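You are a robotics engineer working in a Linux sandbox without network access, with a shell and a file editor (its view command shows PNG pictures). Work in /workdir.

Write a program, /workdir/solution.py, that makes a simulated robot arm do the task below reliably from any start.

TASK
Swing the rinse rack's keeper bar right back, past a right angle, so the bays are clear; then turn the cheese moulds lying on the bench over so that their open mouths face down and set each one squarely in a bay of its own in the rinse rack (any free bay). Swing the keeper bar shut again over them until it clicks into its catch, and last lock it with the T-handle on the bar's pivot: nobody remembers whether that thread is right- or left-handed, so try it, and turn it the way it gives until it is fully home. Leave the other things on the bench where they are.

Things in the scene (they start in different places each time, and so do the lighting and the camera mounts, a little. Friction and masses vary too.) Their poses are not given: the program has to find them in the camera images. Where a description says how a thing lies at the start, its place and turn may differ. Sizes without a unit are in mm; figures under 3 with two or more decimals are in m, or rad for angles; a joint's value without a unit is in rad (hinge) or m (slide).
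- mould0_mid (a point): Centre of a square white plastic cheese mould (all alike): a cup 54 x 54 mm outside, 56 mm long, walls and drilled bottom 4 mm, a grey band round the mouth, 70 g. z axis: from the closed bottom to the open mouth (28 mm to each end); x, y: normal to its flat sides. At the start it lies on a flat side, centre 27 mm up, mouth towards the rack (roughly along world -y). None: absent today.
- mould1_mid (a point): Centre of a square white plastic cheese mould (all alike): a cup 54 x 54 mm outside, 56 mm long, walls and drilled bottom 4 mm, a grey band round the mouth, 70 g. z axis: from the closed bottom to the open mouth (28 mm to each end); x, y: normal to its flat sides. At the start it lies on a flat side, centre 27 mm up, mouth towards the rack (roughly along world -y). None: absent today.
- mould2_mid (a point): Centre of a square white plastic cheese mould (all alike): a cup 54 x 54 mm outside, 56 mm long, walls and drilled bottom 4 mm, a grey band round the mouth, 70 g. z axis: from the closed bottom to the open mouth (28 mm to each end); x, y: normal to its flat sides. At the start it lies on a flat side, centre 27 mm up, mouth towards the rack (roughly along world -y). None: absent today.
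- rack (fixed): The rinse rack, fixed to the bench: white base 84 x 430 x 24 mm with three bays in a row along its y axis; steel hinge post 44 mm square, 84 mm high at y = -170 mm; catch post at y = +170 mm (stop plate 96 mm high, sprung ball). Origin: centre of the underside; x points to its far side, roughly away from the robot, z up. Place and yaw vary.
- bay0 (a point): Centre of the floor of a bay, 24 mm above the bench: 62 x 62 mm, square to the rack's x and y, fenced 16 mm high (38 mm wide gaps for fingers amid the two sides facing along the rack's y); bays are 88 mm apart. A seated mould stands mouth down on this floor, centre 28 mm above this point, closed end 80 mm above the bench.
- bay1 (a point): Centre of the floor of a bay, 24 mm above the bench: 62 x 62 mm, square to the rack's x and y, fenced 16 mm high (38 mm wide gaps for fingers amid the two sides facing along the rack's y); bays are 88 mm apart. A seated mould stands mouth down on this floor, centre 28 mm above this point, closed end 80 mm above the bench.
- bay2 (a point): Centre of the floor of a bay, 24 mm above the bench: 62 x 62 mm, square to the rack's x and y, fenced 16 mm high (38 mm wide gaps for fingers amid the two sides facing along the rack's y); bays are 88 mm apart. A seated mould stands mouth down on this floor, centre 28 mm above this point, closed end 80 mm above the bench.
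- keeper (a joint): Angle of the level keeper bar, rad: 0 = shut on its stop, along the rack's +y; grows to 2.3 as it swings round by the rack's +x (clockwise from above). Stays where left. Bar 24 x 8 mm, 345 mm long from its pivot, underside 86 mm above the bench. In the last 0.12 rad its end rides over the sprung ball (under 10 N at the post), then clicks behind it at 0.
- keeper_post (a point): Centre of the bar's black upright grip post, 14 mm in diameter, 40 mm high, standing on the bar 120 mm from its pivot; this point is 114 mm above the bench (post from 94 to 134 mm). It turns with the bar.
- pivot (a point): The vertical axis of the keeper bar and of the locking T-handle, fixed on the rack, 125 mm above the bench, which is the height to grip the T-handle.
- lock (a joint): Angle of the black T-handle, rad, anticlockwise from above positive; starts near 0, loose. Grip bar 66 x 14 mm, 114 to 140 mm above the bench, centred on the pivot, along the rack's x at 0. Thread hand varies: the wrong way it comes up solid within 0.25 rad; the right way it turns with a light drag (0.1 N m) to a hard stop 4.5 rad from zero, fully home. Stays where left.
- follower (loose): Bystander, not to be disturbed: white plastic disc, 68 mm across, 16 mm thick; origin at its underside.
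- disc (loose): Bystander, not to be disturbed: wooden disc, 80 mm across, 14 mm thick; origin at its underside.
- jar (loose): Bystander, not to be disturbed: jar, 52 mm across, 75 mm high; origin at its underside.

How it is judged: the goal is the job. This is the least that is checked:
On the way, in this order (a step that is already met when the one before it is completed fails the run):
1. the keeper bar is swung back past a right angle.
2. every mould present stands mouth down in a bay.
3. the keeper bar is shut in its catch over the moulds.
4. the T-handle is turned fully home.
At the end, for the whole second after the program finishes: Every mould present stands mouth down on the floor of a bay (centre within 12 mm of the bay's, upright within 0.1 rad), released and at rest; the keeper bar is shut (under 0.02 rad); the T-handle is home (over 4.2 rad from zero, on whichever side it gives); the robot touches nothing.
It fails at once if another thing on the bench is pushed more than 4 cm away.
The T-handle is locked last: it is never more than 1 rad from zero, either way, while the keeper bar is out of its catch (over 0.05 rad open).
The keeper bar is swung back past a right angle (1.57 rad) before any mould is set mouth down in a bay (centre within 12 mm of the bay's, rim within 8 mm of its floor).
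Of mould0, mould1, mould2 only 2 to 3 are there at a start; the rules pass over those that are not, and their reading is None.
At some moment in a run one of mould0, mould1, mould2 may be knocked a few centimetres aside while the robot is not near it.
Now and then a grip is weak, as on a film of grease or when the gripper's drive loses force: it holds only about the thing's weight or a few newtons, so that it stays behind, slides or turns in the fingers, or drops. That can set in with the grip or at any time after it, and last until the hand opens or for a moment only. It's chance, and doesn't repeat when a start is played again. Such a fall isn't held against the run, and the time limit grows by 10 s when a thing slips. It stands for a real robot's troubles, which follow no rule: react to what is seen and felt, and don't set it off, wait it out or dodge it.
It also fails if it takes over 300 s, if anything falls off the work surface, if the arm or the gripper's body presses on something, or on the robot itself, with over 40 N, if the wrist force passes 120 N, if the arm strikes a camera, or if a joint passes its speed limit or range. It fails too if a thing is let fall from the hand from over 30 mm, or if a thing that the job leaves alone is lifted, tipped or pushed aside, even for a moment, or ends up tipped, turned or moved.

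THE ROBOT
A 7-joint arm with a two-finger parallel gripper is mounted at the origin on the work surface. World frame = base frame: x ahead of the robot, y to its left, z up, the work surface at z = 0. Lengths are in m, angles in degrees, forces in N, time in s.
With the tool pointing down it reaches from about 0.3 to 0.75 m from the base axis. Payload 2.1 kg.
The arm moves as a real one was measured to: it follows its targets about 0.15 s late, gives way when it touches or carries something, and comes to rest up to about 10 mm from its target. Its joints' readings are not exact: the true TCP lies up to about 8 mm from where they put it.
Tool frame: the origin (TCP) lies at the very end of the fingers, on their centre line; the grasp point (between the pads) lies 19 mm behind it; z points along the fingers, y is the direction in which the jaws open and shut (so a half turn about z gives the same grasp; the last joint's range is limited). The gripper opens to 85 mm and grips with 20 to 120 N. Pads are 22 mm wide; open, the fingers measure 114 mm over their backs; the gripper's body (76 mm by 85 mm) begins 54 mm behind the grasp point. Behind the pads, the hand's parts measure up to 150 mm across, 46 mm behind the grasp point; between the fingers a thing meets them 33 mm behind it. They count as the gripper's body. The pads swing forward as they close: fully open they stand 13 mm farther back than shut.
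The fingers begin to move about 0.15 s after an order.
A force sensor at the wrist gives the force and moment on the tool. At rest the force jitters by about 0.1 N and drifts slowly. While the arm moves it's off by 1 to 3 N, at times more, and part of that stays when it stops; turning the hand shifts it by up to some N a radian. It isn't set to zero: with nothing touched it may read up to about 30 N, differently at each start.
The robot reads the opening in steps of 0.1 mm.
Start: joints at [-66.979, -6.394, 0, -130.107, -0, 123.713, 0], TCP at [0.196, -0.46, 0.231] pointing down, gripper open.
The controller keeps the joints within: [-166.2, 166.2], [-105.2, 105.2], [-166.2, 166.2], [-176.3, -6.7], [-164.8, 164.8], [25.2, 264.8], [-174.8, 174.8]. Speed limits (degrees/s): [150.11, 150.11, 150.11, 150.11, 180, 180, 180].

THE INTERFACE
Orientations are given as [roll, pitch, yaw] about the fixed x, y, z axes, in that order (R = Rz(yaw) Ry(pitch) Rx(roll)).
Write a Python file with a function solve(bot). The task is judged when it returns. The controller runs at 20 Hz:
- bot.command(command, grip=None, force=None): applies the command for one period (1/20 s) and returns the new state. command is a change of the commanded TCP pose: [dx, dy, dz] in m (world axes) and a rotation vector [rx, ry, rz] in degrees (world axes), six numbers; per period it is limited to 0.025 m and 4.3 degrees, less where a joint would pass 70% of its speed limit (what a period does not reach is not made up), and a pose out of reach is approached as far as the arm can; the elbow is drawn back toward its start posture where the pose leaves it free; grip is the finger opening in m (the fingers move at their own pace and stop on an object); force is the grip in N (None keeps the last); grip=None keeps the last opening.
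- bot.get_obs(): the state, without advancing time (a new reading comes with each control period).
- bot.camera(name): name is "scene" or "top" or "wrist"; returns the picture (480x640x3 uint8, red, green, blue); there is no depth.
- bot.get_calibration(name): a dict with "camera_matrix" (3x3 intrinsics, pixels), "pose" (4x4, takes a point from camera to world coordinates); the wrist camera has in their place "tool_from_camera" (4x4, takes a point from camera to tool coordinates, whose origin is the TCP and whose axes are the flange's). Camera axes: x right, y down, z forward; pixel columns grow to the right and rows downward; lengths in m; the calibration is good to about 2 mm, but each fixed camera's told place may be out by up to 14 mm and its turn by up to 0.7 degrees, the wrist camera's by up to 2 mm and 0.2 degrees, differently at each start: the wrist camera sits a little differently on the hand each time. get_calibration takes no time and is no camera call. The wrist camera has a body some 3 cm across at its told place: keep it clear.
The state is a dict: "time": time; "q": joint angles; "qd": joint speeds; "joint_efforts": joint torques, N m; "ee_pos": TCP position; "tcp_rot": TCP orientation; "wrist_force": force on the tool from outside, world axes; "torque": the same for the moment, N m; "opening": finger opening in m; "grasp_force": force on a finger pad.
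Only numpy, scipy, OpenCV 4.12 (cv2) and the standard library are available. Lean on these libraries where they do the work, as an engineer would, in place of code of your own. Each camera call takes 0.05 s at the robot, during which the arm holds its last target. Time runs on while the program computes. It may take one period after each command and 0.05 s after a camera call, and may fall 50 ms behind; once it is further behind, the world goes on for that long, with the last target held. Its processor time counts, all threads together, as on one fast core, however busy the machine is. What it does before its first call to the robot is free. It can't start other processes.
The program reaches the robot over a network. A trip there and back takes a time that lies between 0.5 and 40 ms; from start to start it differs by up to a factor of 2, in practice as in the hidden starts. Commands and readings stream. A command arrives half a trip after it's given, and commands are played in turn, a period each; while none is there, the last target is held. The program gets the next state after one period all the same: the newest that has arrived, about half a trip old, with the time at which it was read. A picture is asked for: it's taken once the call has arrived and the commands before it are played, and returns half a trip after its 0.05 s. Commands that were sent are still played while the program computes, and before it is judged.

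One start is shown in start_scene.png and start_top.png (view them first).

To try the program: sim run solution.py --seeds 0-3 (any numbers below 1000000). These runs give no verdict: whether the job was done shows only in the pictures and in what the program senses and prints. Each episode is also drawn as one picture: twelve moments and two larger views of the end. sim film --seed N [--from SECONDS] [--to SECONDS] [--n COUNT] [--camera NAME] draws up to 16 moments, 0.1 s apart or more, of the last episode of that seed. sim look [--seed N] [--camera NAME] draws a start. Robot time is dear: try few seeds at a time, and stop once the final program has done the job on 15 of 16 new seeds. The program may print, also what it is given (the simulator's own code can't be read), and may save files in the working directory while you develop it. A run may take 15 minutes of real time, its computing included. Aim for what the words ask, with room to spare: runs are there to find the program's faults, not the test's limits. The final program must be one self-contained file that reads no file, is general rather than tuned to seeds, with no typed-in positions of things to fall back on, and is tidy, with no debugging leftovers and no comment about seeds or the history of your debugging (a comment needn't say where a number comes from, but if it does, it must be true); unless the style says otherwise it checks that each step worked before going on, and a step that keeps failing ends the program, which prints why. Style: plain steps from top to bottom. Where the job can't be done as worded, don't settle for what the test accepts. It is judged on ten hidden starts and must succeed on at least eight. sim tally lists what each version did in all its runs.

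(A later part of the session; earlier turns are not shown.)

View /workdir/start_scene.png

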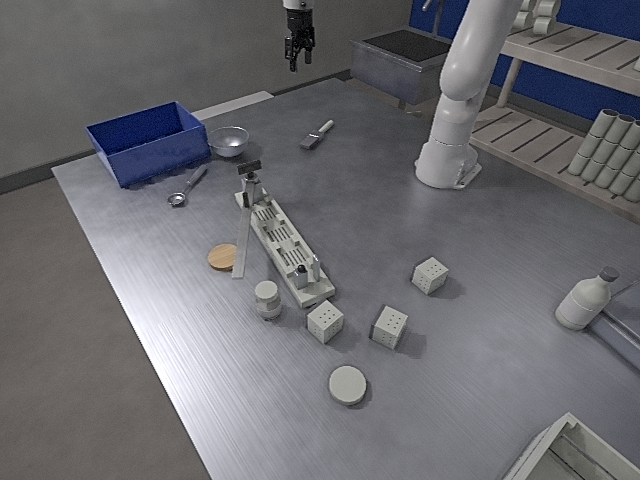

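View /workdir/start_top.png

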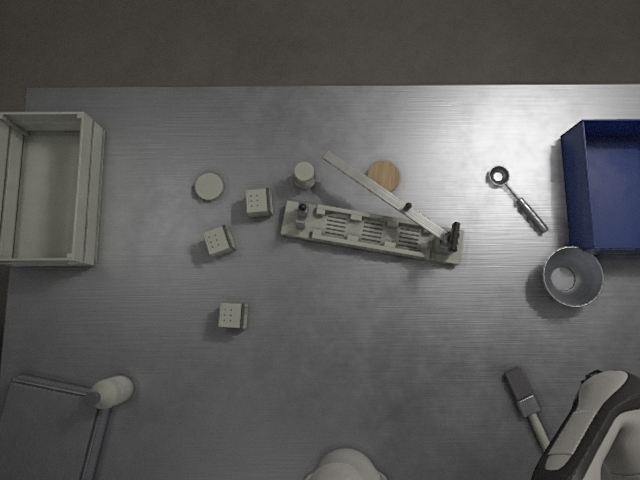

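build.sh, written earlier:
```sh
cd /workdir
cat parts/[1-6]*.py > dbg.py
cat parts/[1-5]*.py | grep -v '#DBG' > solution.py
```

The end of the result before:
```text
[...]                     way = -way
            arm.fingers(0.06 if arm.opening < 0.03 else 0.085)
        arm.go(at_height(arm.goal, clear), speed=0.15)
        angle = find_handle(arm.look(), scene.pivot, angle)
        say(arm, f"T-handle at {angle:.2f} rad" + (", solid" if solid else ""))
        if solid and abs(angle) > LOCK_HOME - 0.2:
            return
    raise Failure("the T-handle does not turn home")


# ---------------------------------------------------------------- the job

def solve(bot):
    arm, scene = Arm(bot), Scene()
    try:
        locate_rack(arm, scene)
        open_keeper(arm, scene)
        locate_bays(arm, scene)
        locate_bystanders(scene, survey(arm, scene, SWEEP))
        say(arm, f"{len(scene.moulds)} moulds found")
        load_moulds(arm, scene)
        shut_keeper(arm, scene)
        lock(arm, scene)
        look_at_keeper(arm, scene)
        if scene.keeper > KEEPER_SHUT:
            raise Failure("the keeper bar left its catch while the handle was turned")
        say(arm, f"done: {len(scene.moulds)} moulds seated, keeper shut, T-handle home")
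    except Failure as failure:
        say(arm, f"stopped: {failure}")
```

```bash
cd /workdir; python3 - <<'E'
def rep(a,b):
    global s
    assert a in s,a
    s=s.replace(a,b)
s=open('parts/4_plan.py').read()
rep('''        for mould in seen:
            self.forget(mould)
        self.moulds += seen
''','''        strangers = [mould for mould in seen if nearest(self.moulds, mould, 0.06) is None]
        for mould in seen:
            self.forget(mould)
        # A mould that has left its place in plain view while a new one shows nearby was knocked there.
        self.moulds = [mould for mould in self.moulds
                       if nearest(strangers, mould, 0.12) is None or not view.sees(mould[:3, 3])] + seen
''')
rep('''        return next((bay for bay in self.bays[::-1] if nearest(self.moulds, bay @ frame(Z * MOULD_HALF[2]), 0.066) is None), None)
''','''        free = [bay for bay in self.bays if nearest(self.moulds, bay @ frame(Z * MOULD_HALF[2]), 0.066) is None]
        return free[-1] if free else None
''')
rep('''    return min((other for other in frames if distance(other, T) < within), key=lambda other: distance(other, T), default=None)
''','''    near = [other for other in frames if distance(other, T) < within]
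    return min(near, key=lambda other: distance(other, T), default=None)
''')
rep('''    for radius, bearing, yaw in itertools.product((0.36, 0.4, 0.44, 0.48), np.arange(0, 51, 5) * DEG, np.arange(-120, 151, 15) * DEG):''',
'''    for radius, bearing, yaw in grid((0.36, 0.4, 0.44, 0.48), np.arange(0, 51, 5) * DEG, np.arange(-120, 151, 15) * DEG):''')
rep('''def block(T, x, y, half_x, half_y, height, rounding=0.0):
''','''def block(T, x, y, half_x, half_y, height, rounding=0.0):
    """A solid standing at (x, y) in frame T."""
''')
open('parts/4_plan.py','w').write(s)
s=open('parts/5_steps.py').read()
rep('''        mould = min(loose, key=lambda T: plan_grasp(scene, T, may_lean)[0] + distance(T, arm.tool) - 3 * (T[2, 3] > scene.bench + 0.04))
''','''        mould = min(loose, key=lambda T: (plan_grasp(scene, T, may_lean)[0] + distance(T, arm.tool)
                                          - 3 * (T[2, 3] > scene.bench + 0.04)))
''')
open('parts/5_steps.py','w').write(s)
E
sh build.sh; wc -l parts/*; grep -E '^(def|class) ' solution.py | sort | uniq -d; sed -n '1,/- room to move/p' solution.py | sed -n '105,420p'
```

```bash
cd /workdir; sim run solution.py --seeds 1000-1003
```

```text
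  117 parts/1_head.py
  297 parts/2_vision.py
  162 parts/3_arm.py
  191 parts/4_plan.py
  377 parts/5_steps.py
   22 parts/6_dbg.py
 1166 total
def upright(position, yaw):
    return np.r_[position, 0, 0, yaw]


def at_height(pose, z):
    return np.r_[pose[:2], z, pose[3:]]


def pad_setback(opening):
    """How far the fingertips stand behind the TCP at this opening."""
    return 0.013 * (opening / 0.085) ** 2.5


# ---------------------------------------------------------------- vision

class View:
    """A picture with the pose of its camera. Wrist pictures also know where the fingers are."""

    def __init__(self, picture, K, camera, tool=None, opening=0.0):
        grey = cv2.cvtColor(picture, cv2.COLOR_RGB2GRAY).astype(np.float32)
        self.log = np.log(cv2.GaussianBlur(grey, (0, 0), 0.7) + 8)
        self.K, self.camera, self.tool, self.opening = K, camera, tool, opening
        self.matrix = K @ inv(camera)[:3]

    def project(self, points):
        p = apply(self.matrix, points)
        return p[..., :2] / np.maximum(p[..., 2:], 1e-3)

    def sample(self, pixels):
        return cv2.remap(self.log, np.float32(pixels), None, cv2.INTER_LINEAR, borderMode=cv2.BORDER_REPLICATE)

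    def sees(self, points):
        """Which points are inside the picture and not behind the hand."""
        pixels = self.project(points)
        seen = np.all((pixels > 6) & (pixels < np.array(self.log.shape[::-1]) - 6), axis=-1)
        if self.tool is None:
            return seen
        eye = apply(inv(self.tool), self.camera[:3, 3])
        ray = apply(inv(self.tool), points) - eye
        near, far = (eye + ray * np.minimum((x - eye[0]) / np.maximum(ray[..., :1], 1e-6), 1) for x in (-0.012, 0.012))
        behind_pads = (near[..., 0] > -0.0121) & (near[..., 2] < 0.002 - pad_setback(self.opening))
        finger = behind_pads & (np.minimum(abs(far[..., 1]), 1.2 * abs(near[..., 1])) > self.opening / 2 - 0.003)
        return seen & ~finger & (ray[..., 0] < 0.85 * ray[..., 2])

    def plan_view(self, points):
        """The picture resampled at an array of world points, and which of them it sees."""
        return self.sample(self.project(points)), self.sees(points)


# An edge model has one row per sample: point, tangent, outward normal of its face, and a flag
# that is 1 if the side to the left of the tangent is known to be the darker one.

def edge(start, end, normal, dark_left, count):
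    start, end = np.array(start, float), np.array(end, float)
    points = np.linspace(start, end, 2 * count + 1)[1::2]
    return np.c_[points, np.tile(np.r_[(end - start) / np.linalg.norm(end - start), normal, dark_left], (count, 1))]


def rectangle(centre, half_x, half_y, dark_inside, counts):
    corners = centre + np.array([[-1, -1, 0], [1, -1, 0], [1, 1, 0], [-1, 1, 0]]) * [half_x, half_y, 0]
    return np.vstack([edge(corners[i - 1], corners[i], Z, dark_inside, counts[i % 2]) for i in range(4)])


def hole(centre):
    a = np.arange(6) * np.pi / 3
    radial = np.c_[np.cos(a), np.sin(a), 0 * a]
    return np.c_[centre + 0.0018 * radial, np.cross(Z, radial), np.tile(np.r_[Z, 1], (6, 1))]


def placed(T, model):
    R = T[:3, :3].T
    return np.c_[apply(T, model[:, :3]), model[:, 3:6] @ R, model[:, 6:9] @ R, model[:, 9]]


# Each face of a mould is drawn in a frame of its own; a side's y axis points to the mouth.
SIDE_FACE = frame((0, -0.027, 0), X * np.pi / 2)
BOTTOM_FACE = frame((0, 0, -0.028), X * np.pi)
SIDE_HOLES = grid((-0.012, 0, 0.012), (-0.016, -0.002), (0,))
BOTTOM_HOLES = grid((-0.012, 0, 0.012), (-0.012, 0, 0.012), (0,))
BAND = 0.0005                # the grey band stands this much proud of the sides
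SIDE_EDGES = np.vstack([*(edge((x, -0.028, 0), (x, 0.02, 0), Z, 0, 8) for x in (-0.027, 0.027)),
                        edge((-0.027, -0.028, 0), (0.027, -0.028, 0), Z, 0, 8),
                        edge((-0.027, 0.02, BAND), (0.027, 0.02, BAND), Z, 1, 12),
                        edge((-0.027, 0.028, BAND), (0.027, 0.028, BAND), Z, 0, 8), *map(hole, SIDE_HOLES)])
BOTTOM_EDGES = np.vstack([rectangle(np.zeros(3), 0.027, 0.027, 0, (8, 8)), *map(hole, BOTTOM_HOLES)])
MOULD_POINTS = grid(*[np.linspace(-1, 1, 4)] * 3) * MOULD_HALF
MOULD_EDGES = np.vstack([*(placed(frame(rotvec=Z * k * np.pi / 2) @ SIDE_FACE, SIDE_EDGES) for k in range(4)),
                         placed(BOTTOM_FACE, BOTTOM_EDGES), rectangle(Z * 0.028, 0.027 + BAND, 0.027 + BAND, 0, (8, 8))])

SLOTS = grid(np.arange(-2, 3) * 0.01, BAY_Y, (BAY_FLOOR,))      # five dark drain slots in each bay
RACK_EDGES = np.vstack([*(rectangle(slot, 0.002, 0.023, 1, (6, 1)) for slot in SLOTS),
                        rectangle(Z * BAY_FLOOR, 0.042, 0.215, 0, (10, 10))])

# The keeper bar and the T-handle are drawn in the frame of the pivot, at angle zero.
BAR_EDGES = np.vstack([edge((x, 0.05, 0.094), (x, 0.34, 0.094), Z, 0, 40) for x in (-0.012, 0.012)])
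POST_TOP = grid(np.linspace(-0.004, 0.004, 5), POST_RADIUS + np.linspace(-0.004, 0.004, 5), (0.133,))
HANDLE_TOP = grid(np.linspace(-0.029, 0.029, 12), (-0.004, 0, 0.004), (0.138,))

# What a fit may change, as rows of [shift, turn] in world axes.
FREE = np.eye(6)
LEVEL = FREE[[0, 1, 2, 5]]


def match_edges(view, T, model, reach):
    """Search across each visible edge sample of a model at T for the edge in the picture.

    Returns the samples' world points, their normals in the picture, and the offset in pixels
    and the contrast of what was found.
    """
    model = placed(T, model)
    to_eye = view.camera[:3, 3] - model[:, :3]
    facing = np.sum(to_eye * model[:, 6:9], 1) > 0.2 * np.linalg.norm(to_eye, axis=1)
    model = model[facing & view.sees(model[:, :3])]
    if len(model) < 20:
        return None
    pixels = view.project(model[:, :3])
    tangent = view.project(model[:, :3] + 1e-4 * model[:, 3:6]) - pixels
    normal = tangent[:, ::-1] * [1, -1] / np.linalg.norm(tangent, axis=1, keepdims=True)
    s = np.arange(-reach - 1, reach + 1.1, 0.5)
    profile = view.sample(pixels[:, None] + s[:, None] * normal[:, None])
    slope, s = profile[:, :-2] - profile[:, 2:], s[1:-1]
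    slope = np.where(model[:, 9:] > 0, slope, abs(slope))
    left, middle, right = slope[:, :-2], slope[:, 1:-1], slope[:, 2:]
    peaks = np.where((middle >= left) & (middle > right), middle, 0)
    k = np.argmax(peaks * np.exp(-(s[1:-1] / reach) ** 2), axis=1)
    left, middle, right, contrast = (a[np.arange(len(k)), k] for a in (left, middle, right, peaks))
    offset = s[1:-1][k] + 0.25 * (right - left) / np.maximum(2 * middle - left - right, 1e-6)
    return model[:, :3], normal, np.where(contrast > 0, offset, 0), contrast


def fit_edges(view, T, model, freedoms, reaches):
    """Move frame T along the given freedoms until the model's edges lie on the picture's.

    Returns the frame and the share of the visible samples that agree with the picture.
    """
    for reach in reaches:
        found = match_edges(view, T, model, reach)
        if found is None:
            return T, 0.0
        points, normal, offset, contrast = found
        nudged = points + 1e-5 * (freedoms[:, None, :3] + np.cross(freedoms[:, None, 3:], points - T[:3, 3]))
        J = np.sum((view.project(nudged) - view.project(points)) * normal, -1).T / 1e-5
        step = np.zeros(len(freedoms))
        for scale in (reach, reach / 2, reach / 4, reach / 4):
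            w = np.sqrt(np.clip(contrast, 0, 0.1) / (1 + ((offset - J @ step) / scale) ** 2))
            step = np.linalg.lstsq(J * w[:, None], offset * w, rcond=1e-4)[0]
        T = displaced(T, step @ freedoms)
    found = match_edges(view, T, model, 2)
    if found is None:
        return T, 0.0
    _, _, offset, contrast = found
    tolerance = np.clip(0.0006 * view.K[0, 0] / distance(T, view.camera), 0.8, 1.5)
    return T, np.sum((abs(offset) < tolerance) & (contrast > 0.025)) / (len(offset) + 10)


def find_dots(view):
    """Centres of the small dark spots in a picture."""
    depth = cv2.morphologyEx(view.log, cv2.MORPH_BLACKHAT, np.ones((15, 15), np.uint8))
    core = (depth > 0.09) & (depth > 0.5 * cv2.dilate(depth, np.ones((5, 5), np.uint8)))
    _, _, stats, centres = cv2.connectedComponentsWithStats(core.astype(np.uint8))
    longer, area = stats[:, 2:4].max(1), stats[:, 4]
    compact = (area >= 3) & (longer <= 15) & (area > 0.2 * longer ** 2)
    if not compact.any():
        return np.empty((0, 2))
    centres, radii = centres[compact], longer[compact] / 2 + 1.5
    a = np.arange(16) * np.pi / 8
    around = view.sample(centres[:, None] + radii[:, None, None] * np.c_[np.cos(a), np.sin(a)])
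    depth = np.median(around, 1) - view.sample(centres[:, None])[:, 0]
    return centres[(depth > 0.07) & (np.ptp(around, axis=1) < 0.7 * depth)]


def find_hole_grids(dots):
    """All evenly spaced 3 x 2 patterns among the dots, the most regular and largest first."""
    if len(dots) < 6:
        return []
    tree = cKDTree(dots)
    neighbours = dots[tree.query(dots, min(len(dots), 8))[1][:, 1:]] - dots[:, None]
    a, b = np.array(list(itertools.permutations(range(neighbours.shape[1]), 2))).T
    u, v = neighbours[:, a].reshape(-1, 1, 2), neighbours[:, b].reshape(-1, 1, 2)
    cell = (u[..., 1] * v[..., 0] - u[..., 0] * v[..., 1]).ravel()
    i, j = np.array(list(itertools.product((-1, 0, 1), (0, 1)))).T[:, :, None]
    miss, index = tree.query(np.repeat(dots, len(a), 0)[:, None] + i * u + j * v)
    size = np.sqrt(abs(cell))
    good = np.flatnonzero((cell > 25) & (cell < 2500) & (miss.max(1) < 0.7 + 0.1 * size))
    grids = {frozenset(index[k]): dots[index[k]] for k in good[np.argsort((miss.max(1)[good] + 1) / size[good])]}
    return [pixels for key, pixels in grids.items() if len(key) == 6]


def mould_guesses(view, pixels):
    """Every mould frame that could show a 3 x 2 pattern of holes at these pixels."""
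    faces = ((SIDE_FACE, SIDE_HOLES), (BOTTOM_FACE, BOTTOM_HOLES[BOTTOM_HOLES[:, 1] <= 0]))
    for (face, holes), order in itertools.product(faces, (1, -1)):
        _, turns, shifts, errors = cv2.solvePnPGeneric(holes, pixels[::order].copy(), view.K, None, flags=cv2.SOLVEPNP_IPPE)
        for turn, shift, error in zip(turns, shifts, errors):
            if error < 1.0:
                T = view.camera @ frame(shift.ravel(), turn.ravel())
                for guess in (T, levelled(T)):
                    if -0.03 < guess[2, 3] < 0.3:
                        yield guess @ inv(face)


def find_moulds(view, expected=()):
    """Frames of the moulds in a wrist picture, however they lie or are held."""
    moulds, outlines = [], []

    def keep_best(guesses):
        fits = [fit_edges(view, guess, MOULD_EDGES, FREE, (5, 3)) for guess in guesses]
        if fits:
            T, score = fit_edges(view, max(fits, key=lambda fit: fit[1])[0], MOULD_EDGES, FREE, (3, 2, 2))
            points = apply(T, MOULD_POINTS)
            if score > 0.65 and view.sees(points).mean() > 0.55 and all(distance(T, other) > 0.045 for other in moulds):
                moulds.append(T)
                outlines.append(cv2.convexHull(np.float32(view.project(points))))

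    for pixels in find_hole_grids(find_dots(view))[:40]:
        if all(cv2.pointPolygonTest(outline, tuple(pixels.mean(0)), False) < 0 for outline in outlines):
            keep_best(mould_guesses(view, pixels))
    for T in expected:
        keep_best([T])
    return moulds


def find_rack(view):
    """Rough frame of the rack in the overhead picture, by matching its base and slots."""
    def high_pass(image):
        return np.clip(image - cv2.GaussianBlur(image, (0, 0), 4), -0.2, 0.2)

    xs, ys = np.arange(0.15, 0.85, 0.002), np.arange(-0.5, 0.5, 0.002)
    points = np.stack(np.broadcast_arrays(xs[:, None], ys, BAY_FLOOR), -1)
    image = high_pass(view.plan_view(points)[0])
    drawing = np.zeros((260, 500), np.float32)                  # 1 mm per pixel
    drawing[88:172, 35:465] = 0.3
    for x, y in np.rint(SLOTS[:, :2] * 1000).astype(int) + (130, 250):
        drawing[x - 2:x + 2, y - 23:y + 23] = -0.3
    matches = []
    for yaw in np.arange(-30, 31):
        turned = cv2.warpAffine(drawing, cv2.getRotationMatrix2D((249.5, 129.5), float(yaw), 1), (500, 260))
        template = high_pass(cv2.resize(turned, (250, 130), interpolation=cv2.INTER_AREA))
        _, score, _, (column, row) = cv2.minMaxLoc(cv2.matchTemplate(image, template, cv2.TM_CCORR))
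        matches.append((score, xs[row] + 0.129, ys[column] + 0.249, yaw * DEG))
    _, x, y, yaw = max(matches)
    return frame((x, y, 0), Z * yaw)


def refine_rack(view, guess, doubt, freedoms):
    """The rack's frame in a wrist picture. The slots repeat, so the fit starts from several places."""
    starts = grid(np.arange(-doubt, doubt + 1e-6, 0.004), np.arange(-doubt, doubt + 1e-6, 0.008), (0,))
    fits = [fit_edges(view, guess @ frame(start), RACK_EDGES, LEVEL, (6, 3)) for start in starts]
    rack, score = fit_edges(view, max(fits, key=lambda fit: fit[1])[0], RACK_EDGES, freedoms, (3, 2, 2))
    if score < 0.55:
        raise Failure("the wrist camera does not find the rack")
    return rack


def darkness(view, pivot, body, angles):
    """How much darker than its surroundings the picture is where a black body would be, at each angle."""
    depth = cv2.morphologyEx(view.log, cv2.MORPH_BLACKHAT, np.ones((61, 61), np.uint8))
    points = np.array([apply(pivot @ frame(rotvec=Z * angle), body) for angle in angles])
    values = cv2.remap(depth, np.float32(view.project(points)), None, cv2.INTER_LINEAR) * view.sees(points)
    return np.sort(values, axis=1)[:, :len(body) // 2].mean(1)


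def find_keeper(view, rack):
    """The keeper's angle: where the black post and the bar's two edges show together."""
    pivot = rack @ frame(Y * PIVOT_Y)
    angles = -np.arange(-0.06, 2.36, 0.01)
    post = darkness(view, pivot, POST_TOP, angles)
    fits = []
    for angle in angles[post > 0.7 * post.max()]:
        bar = pivot @ frame(rotvec=Z * angle)
        bar, score = fit_edges(view, bar, BAR_EDGES, np.array([np.r_[bar[:3, 0], 0, 0, 0], FREE[5]]), (5, 3, 2))
        if distance(bar, pivot) < 0.005:
            angle = wrap(heading(rack) - heading(bar))
            fits.append((score * np.interp(angle, -angles, post), angle))
    if not fits or max(fits)[0] < 0.06:
        raise Failure("the wrist camera does not find the keeper bar")
    return max(fits)[1]


def find_handle(view, pivot, expected):
    """The T-handle's angle. It looks alike every half turn, so it is sought around `expected`."""
    angles = expected + np.arange(-1.4, 1.4, 0.02)
    dark = darkness(view, pivot, HANDLE_TOP, angles)
    if np.ptp(dark) < 0.1:
        raise Failure("the wrist camera does not find the T-handle")
    return np.average(angles, weights=np.maximum(dark - dark.max() + 0.4 * np.ptp(dark), 0))


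def find_round(views, rings, y_range):
    """Where the pictures best agree on an upright round thing, given as level rings (height, radius)."""
    xs, ys = np.arange(0.1, 0.85, 0.002), np.arange(*y_range, 0.002)
    z = np.arange(-20, 21)[:, None] * 1j + np.arange(-20, 21)
    votes, looks = 0, 0
    for view, (height, radius) in itertools.product(views, rings):
        image, seen = view.plan_view(np.stack(np.broadcast_arrays(xs[:, None], ys, height), -1))
        gradient = cv2.Sobel(image, -1, 1, 0) + 1j * cv2.Sobel(image, -1, 0, 1)
        direction = seen * gradient ** 2 / (abs(gradient) ** 2 + 0.2 ** 2)
        ring = np.exp(-(abs(z) - radius / 0.002) ** 2 + 2j * np.angle(z))
        ring = np.complex64(ring / abs(ring).sum())
        votes += cv2.filter2D(direction.real, -1, ring.real) + cv2.filter2D(direction.imag, -1, ring.imag)
        looks += cv2.filter2D(np.float32(seen), -1, abs(ring))
    _, score, _, (column, row) = cv2.minMaxLoc(votes / (looks + 0.5 * len(rings)))
    return xs[row], ys[column], score


# ---------------------------------------------------------------- the arm

LINKS = [frame(X * a, X * twist * DEG) @ frame(Z * d) for a, d, twist in zip(
    (0, 0, 0, 0.0825, -0.0825, 0, 0.088), (0.333, 0, 0.316, 0, 0.384, 0, 0.2804), (0, -90, 90, 90, -90, 90, 90))]
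# Joint ranges to plan in: short of the stops, of a straight elbow and of a straight wrist.
JOINT_LOW = np.array([-150, -90, -1, -173, -150, 40, -169]) * DEG
JOINT_HIGH = np.array([150, 90, 1, -45, 150, 172, 169]) * DEG


# A model of the arm's servo: springs and dampers in the joints and at the flange, and dry friction.
FLANGE_TO_TCP = 0.1734
```

```text
seed 1000: ran (163.14 s, 4.58 s of it while the program computed)
  peaks (forces smoothed over 0.04 s; joint_speed as a share of its limit): {'wrist_N': 17.15, 'joint_speed': 0.69}
  printed:
       2.9 s  rack at [ 0.505 -0.022  0.003], keeper at 0.98 rad
      10.4 s  keeper at 1.993 rad
      25.3 s  3 moulds found
      43.2 s  mould set down
      56.2 s  mould seated
      73.5 s  mould set down
      79.9 s  the grip is weak or the mould slipped as it was lifted
      95.6 s  mould seated
     113.1 s  mould set down
     126.0 s  mould seated
     139.9 s  keeper at -0.000 rad
     149.2 s  T-handle at 2.53 rad
     159.7 s  T-handle at 4.49 rad, solid
     161.8 s  keeper at 0.001 rad
     161.8 s  done: 3 moulds seated, keeper shut, T-handle home
seed 1001: ran (143.18 s, 3.17 s of it while the program computed)
  peaks (forces smoothed over 0.04 s; joint_speed as a share of its limit): {'wrist_N': 18.55, 'joint_speed': 0.53}
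  printed:
       3.1 s  rack at [ 0.512 -0.124  0.003], keeper at 0.41 rad
      11.6 s  keeper at 2.002 rad
      26.8 s  2 moulds found
      43.6 s  mould set down
      56.0 s  mould seated
      69.4 s  mould set down
      83.9 s  mould set down
      96.5 s  mould seated
     120.4 s  keeper at 0.001 rad
     129.2 s  T-handle at 2.27 rad
     139.8 s  T-handle at 4.51 rad, solid
     141.9 s  keeper at 0.003 rad
     141.9 s  done: 2 moulds seated, keeper shut, T-handle home
seed 1002: ran (156.7 s, 3.42 s of it while the program computed)
  peaks (forces smoothed over 0.04 s; joint_speed as a share of its limit): {'wrist_N': 20.38, 'joint_speed': 0.7}
  printed:
       2.7 s  rack at [ 0.452 -0.041  0.002], keeper at 0.99 rad
      10.1 s  keeper at 2.009 rad
      25.1 s  2 moulds found
      33.1 s  the grip is weak or the mould slipped as it was lifted
      53.4 s  mould set down
      66.6 s  mould seated
      79.5 s  mould set down
      94.4 s  mould set down
     107.8 s  mould seated
     131.5 s  keeper at 0.001 rad
     136.7 s  the thread does not give that way
     143.4 s  T-handle at -3.16 rad
     153.5 s  T-handle at -4.52 rad, solid
     155.4 s  keeper at 0.000 rad
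     155.4 s  done: 2 moulds seated, keeper shut, T-handle home
seed 1003: ran (133.46 s, 3.36 s of it while the program computed)
  peaks (forces smoothed over 0.04 s; joint_speed as a share of its limit): {'wrist_N': 17.8, 'joint_speed': 0.55}
  printed:
       2.8 s  rack at [ 0.473 -0.04   0.003], keeper at 0.88 rad
      10.3 s  keeper at 2.009 rad
      25.4 s  2 moulds found
      41.9 s  mould set down
      54.8 s  mould seated
      72.8 s  mould set down
      85.9 s  mould seated
     109.8 s  keeper at 0.003 rad
     119.3 s  T-handle at 2.37 rad
     130.1 s  T-handle at 4.47 rad, solid
     132.2 s  keeper at -0.000 rad
     132.2 s  done: 2 moulds seated, keeper shut, T-handle home
seed 1000 drawn, picture: /workdir/pics/film_16_1000.png
seed 1001 drawn, picture: /workdir/pics/film_16_1001.png
seed 1002 drawn, picture: /workdir/pics/film_16_1002.png
seed 1003 drawn, picture: /workdir/pics/film_16_1003.png
4 run
```

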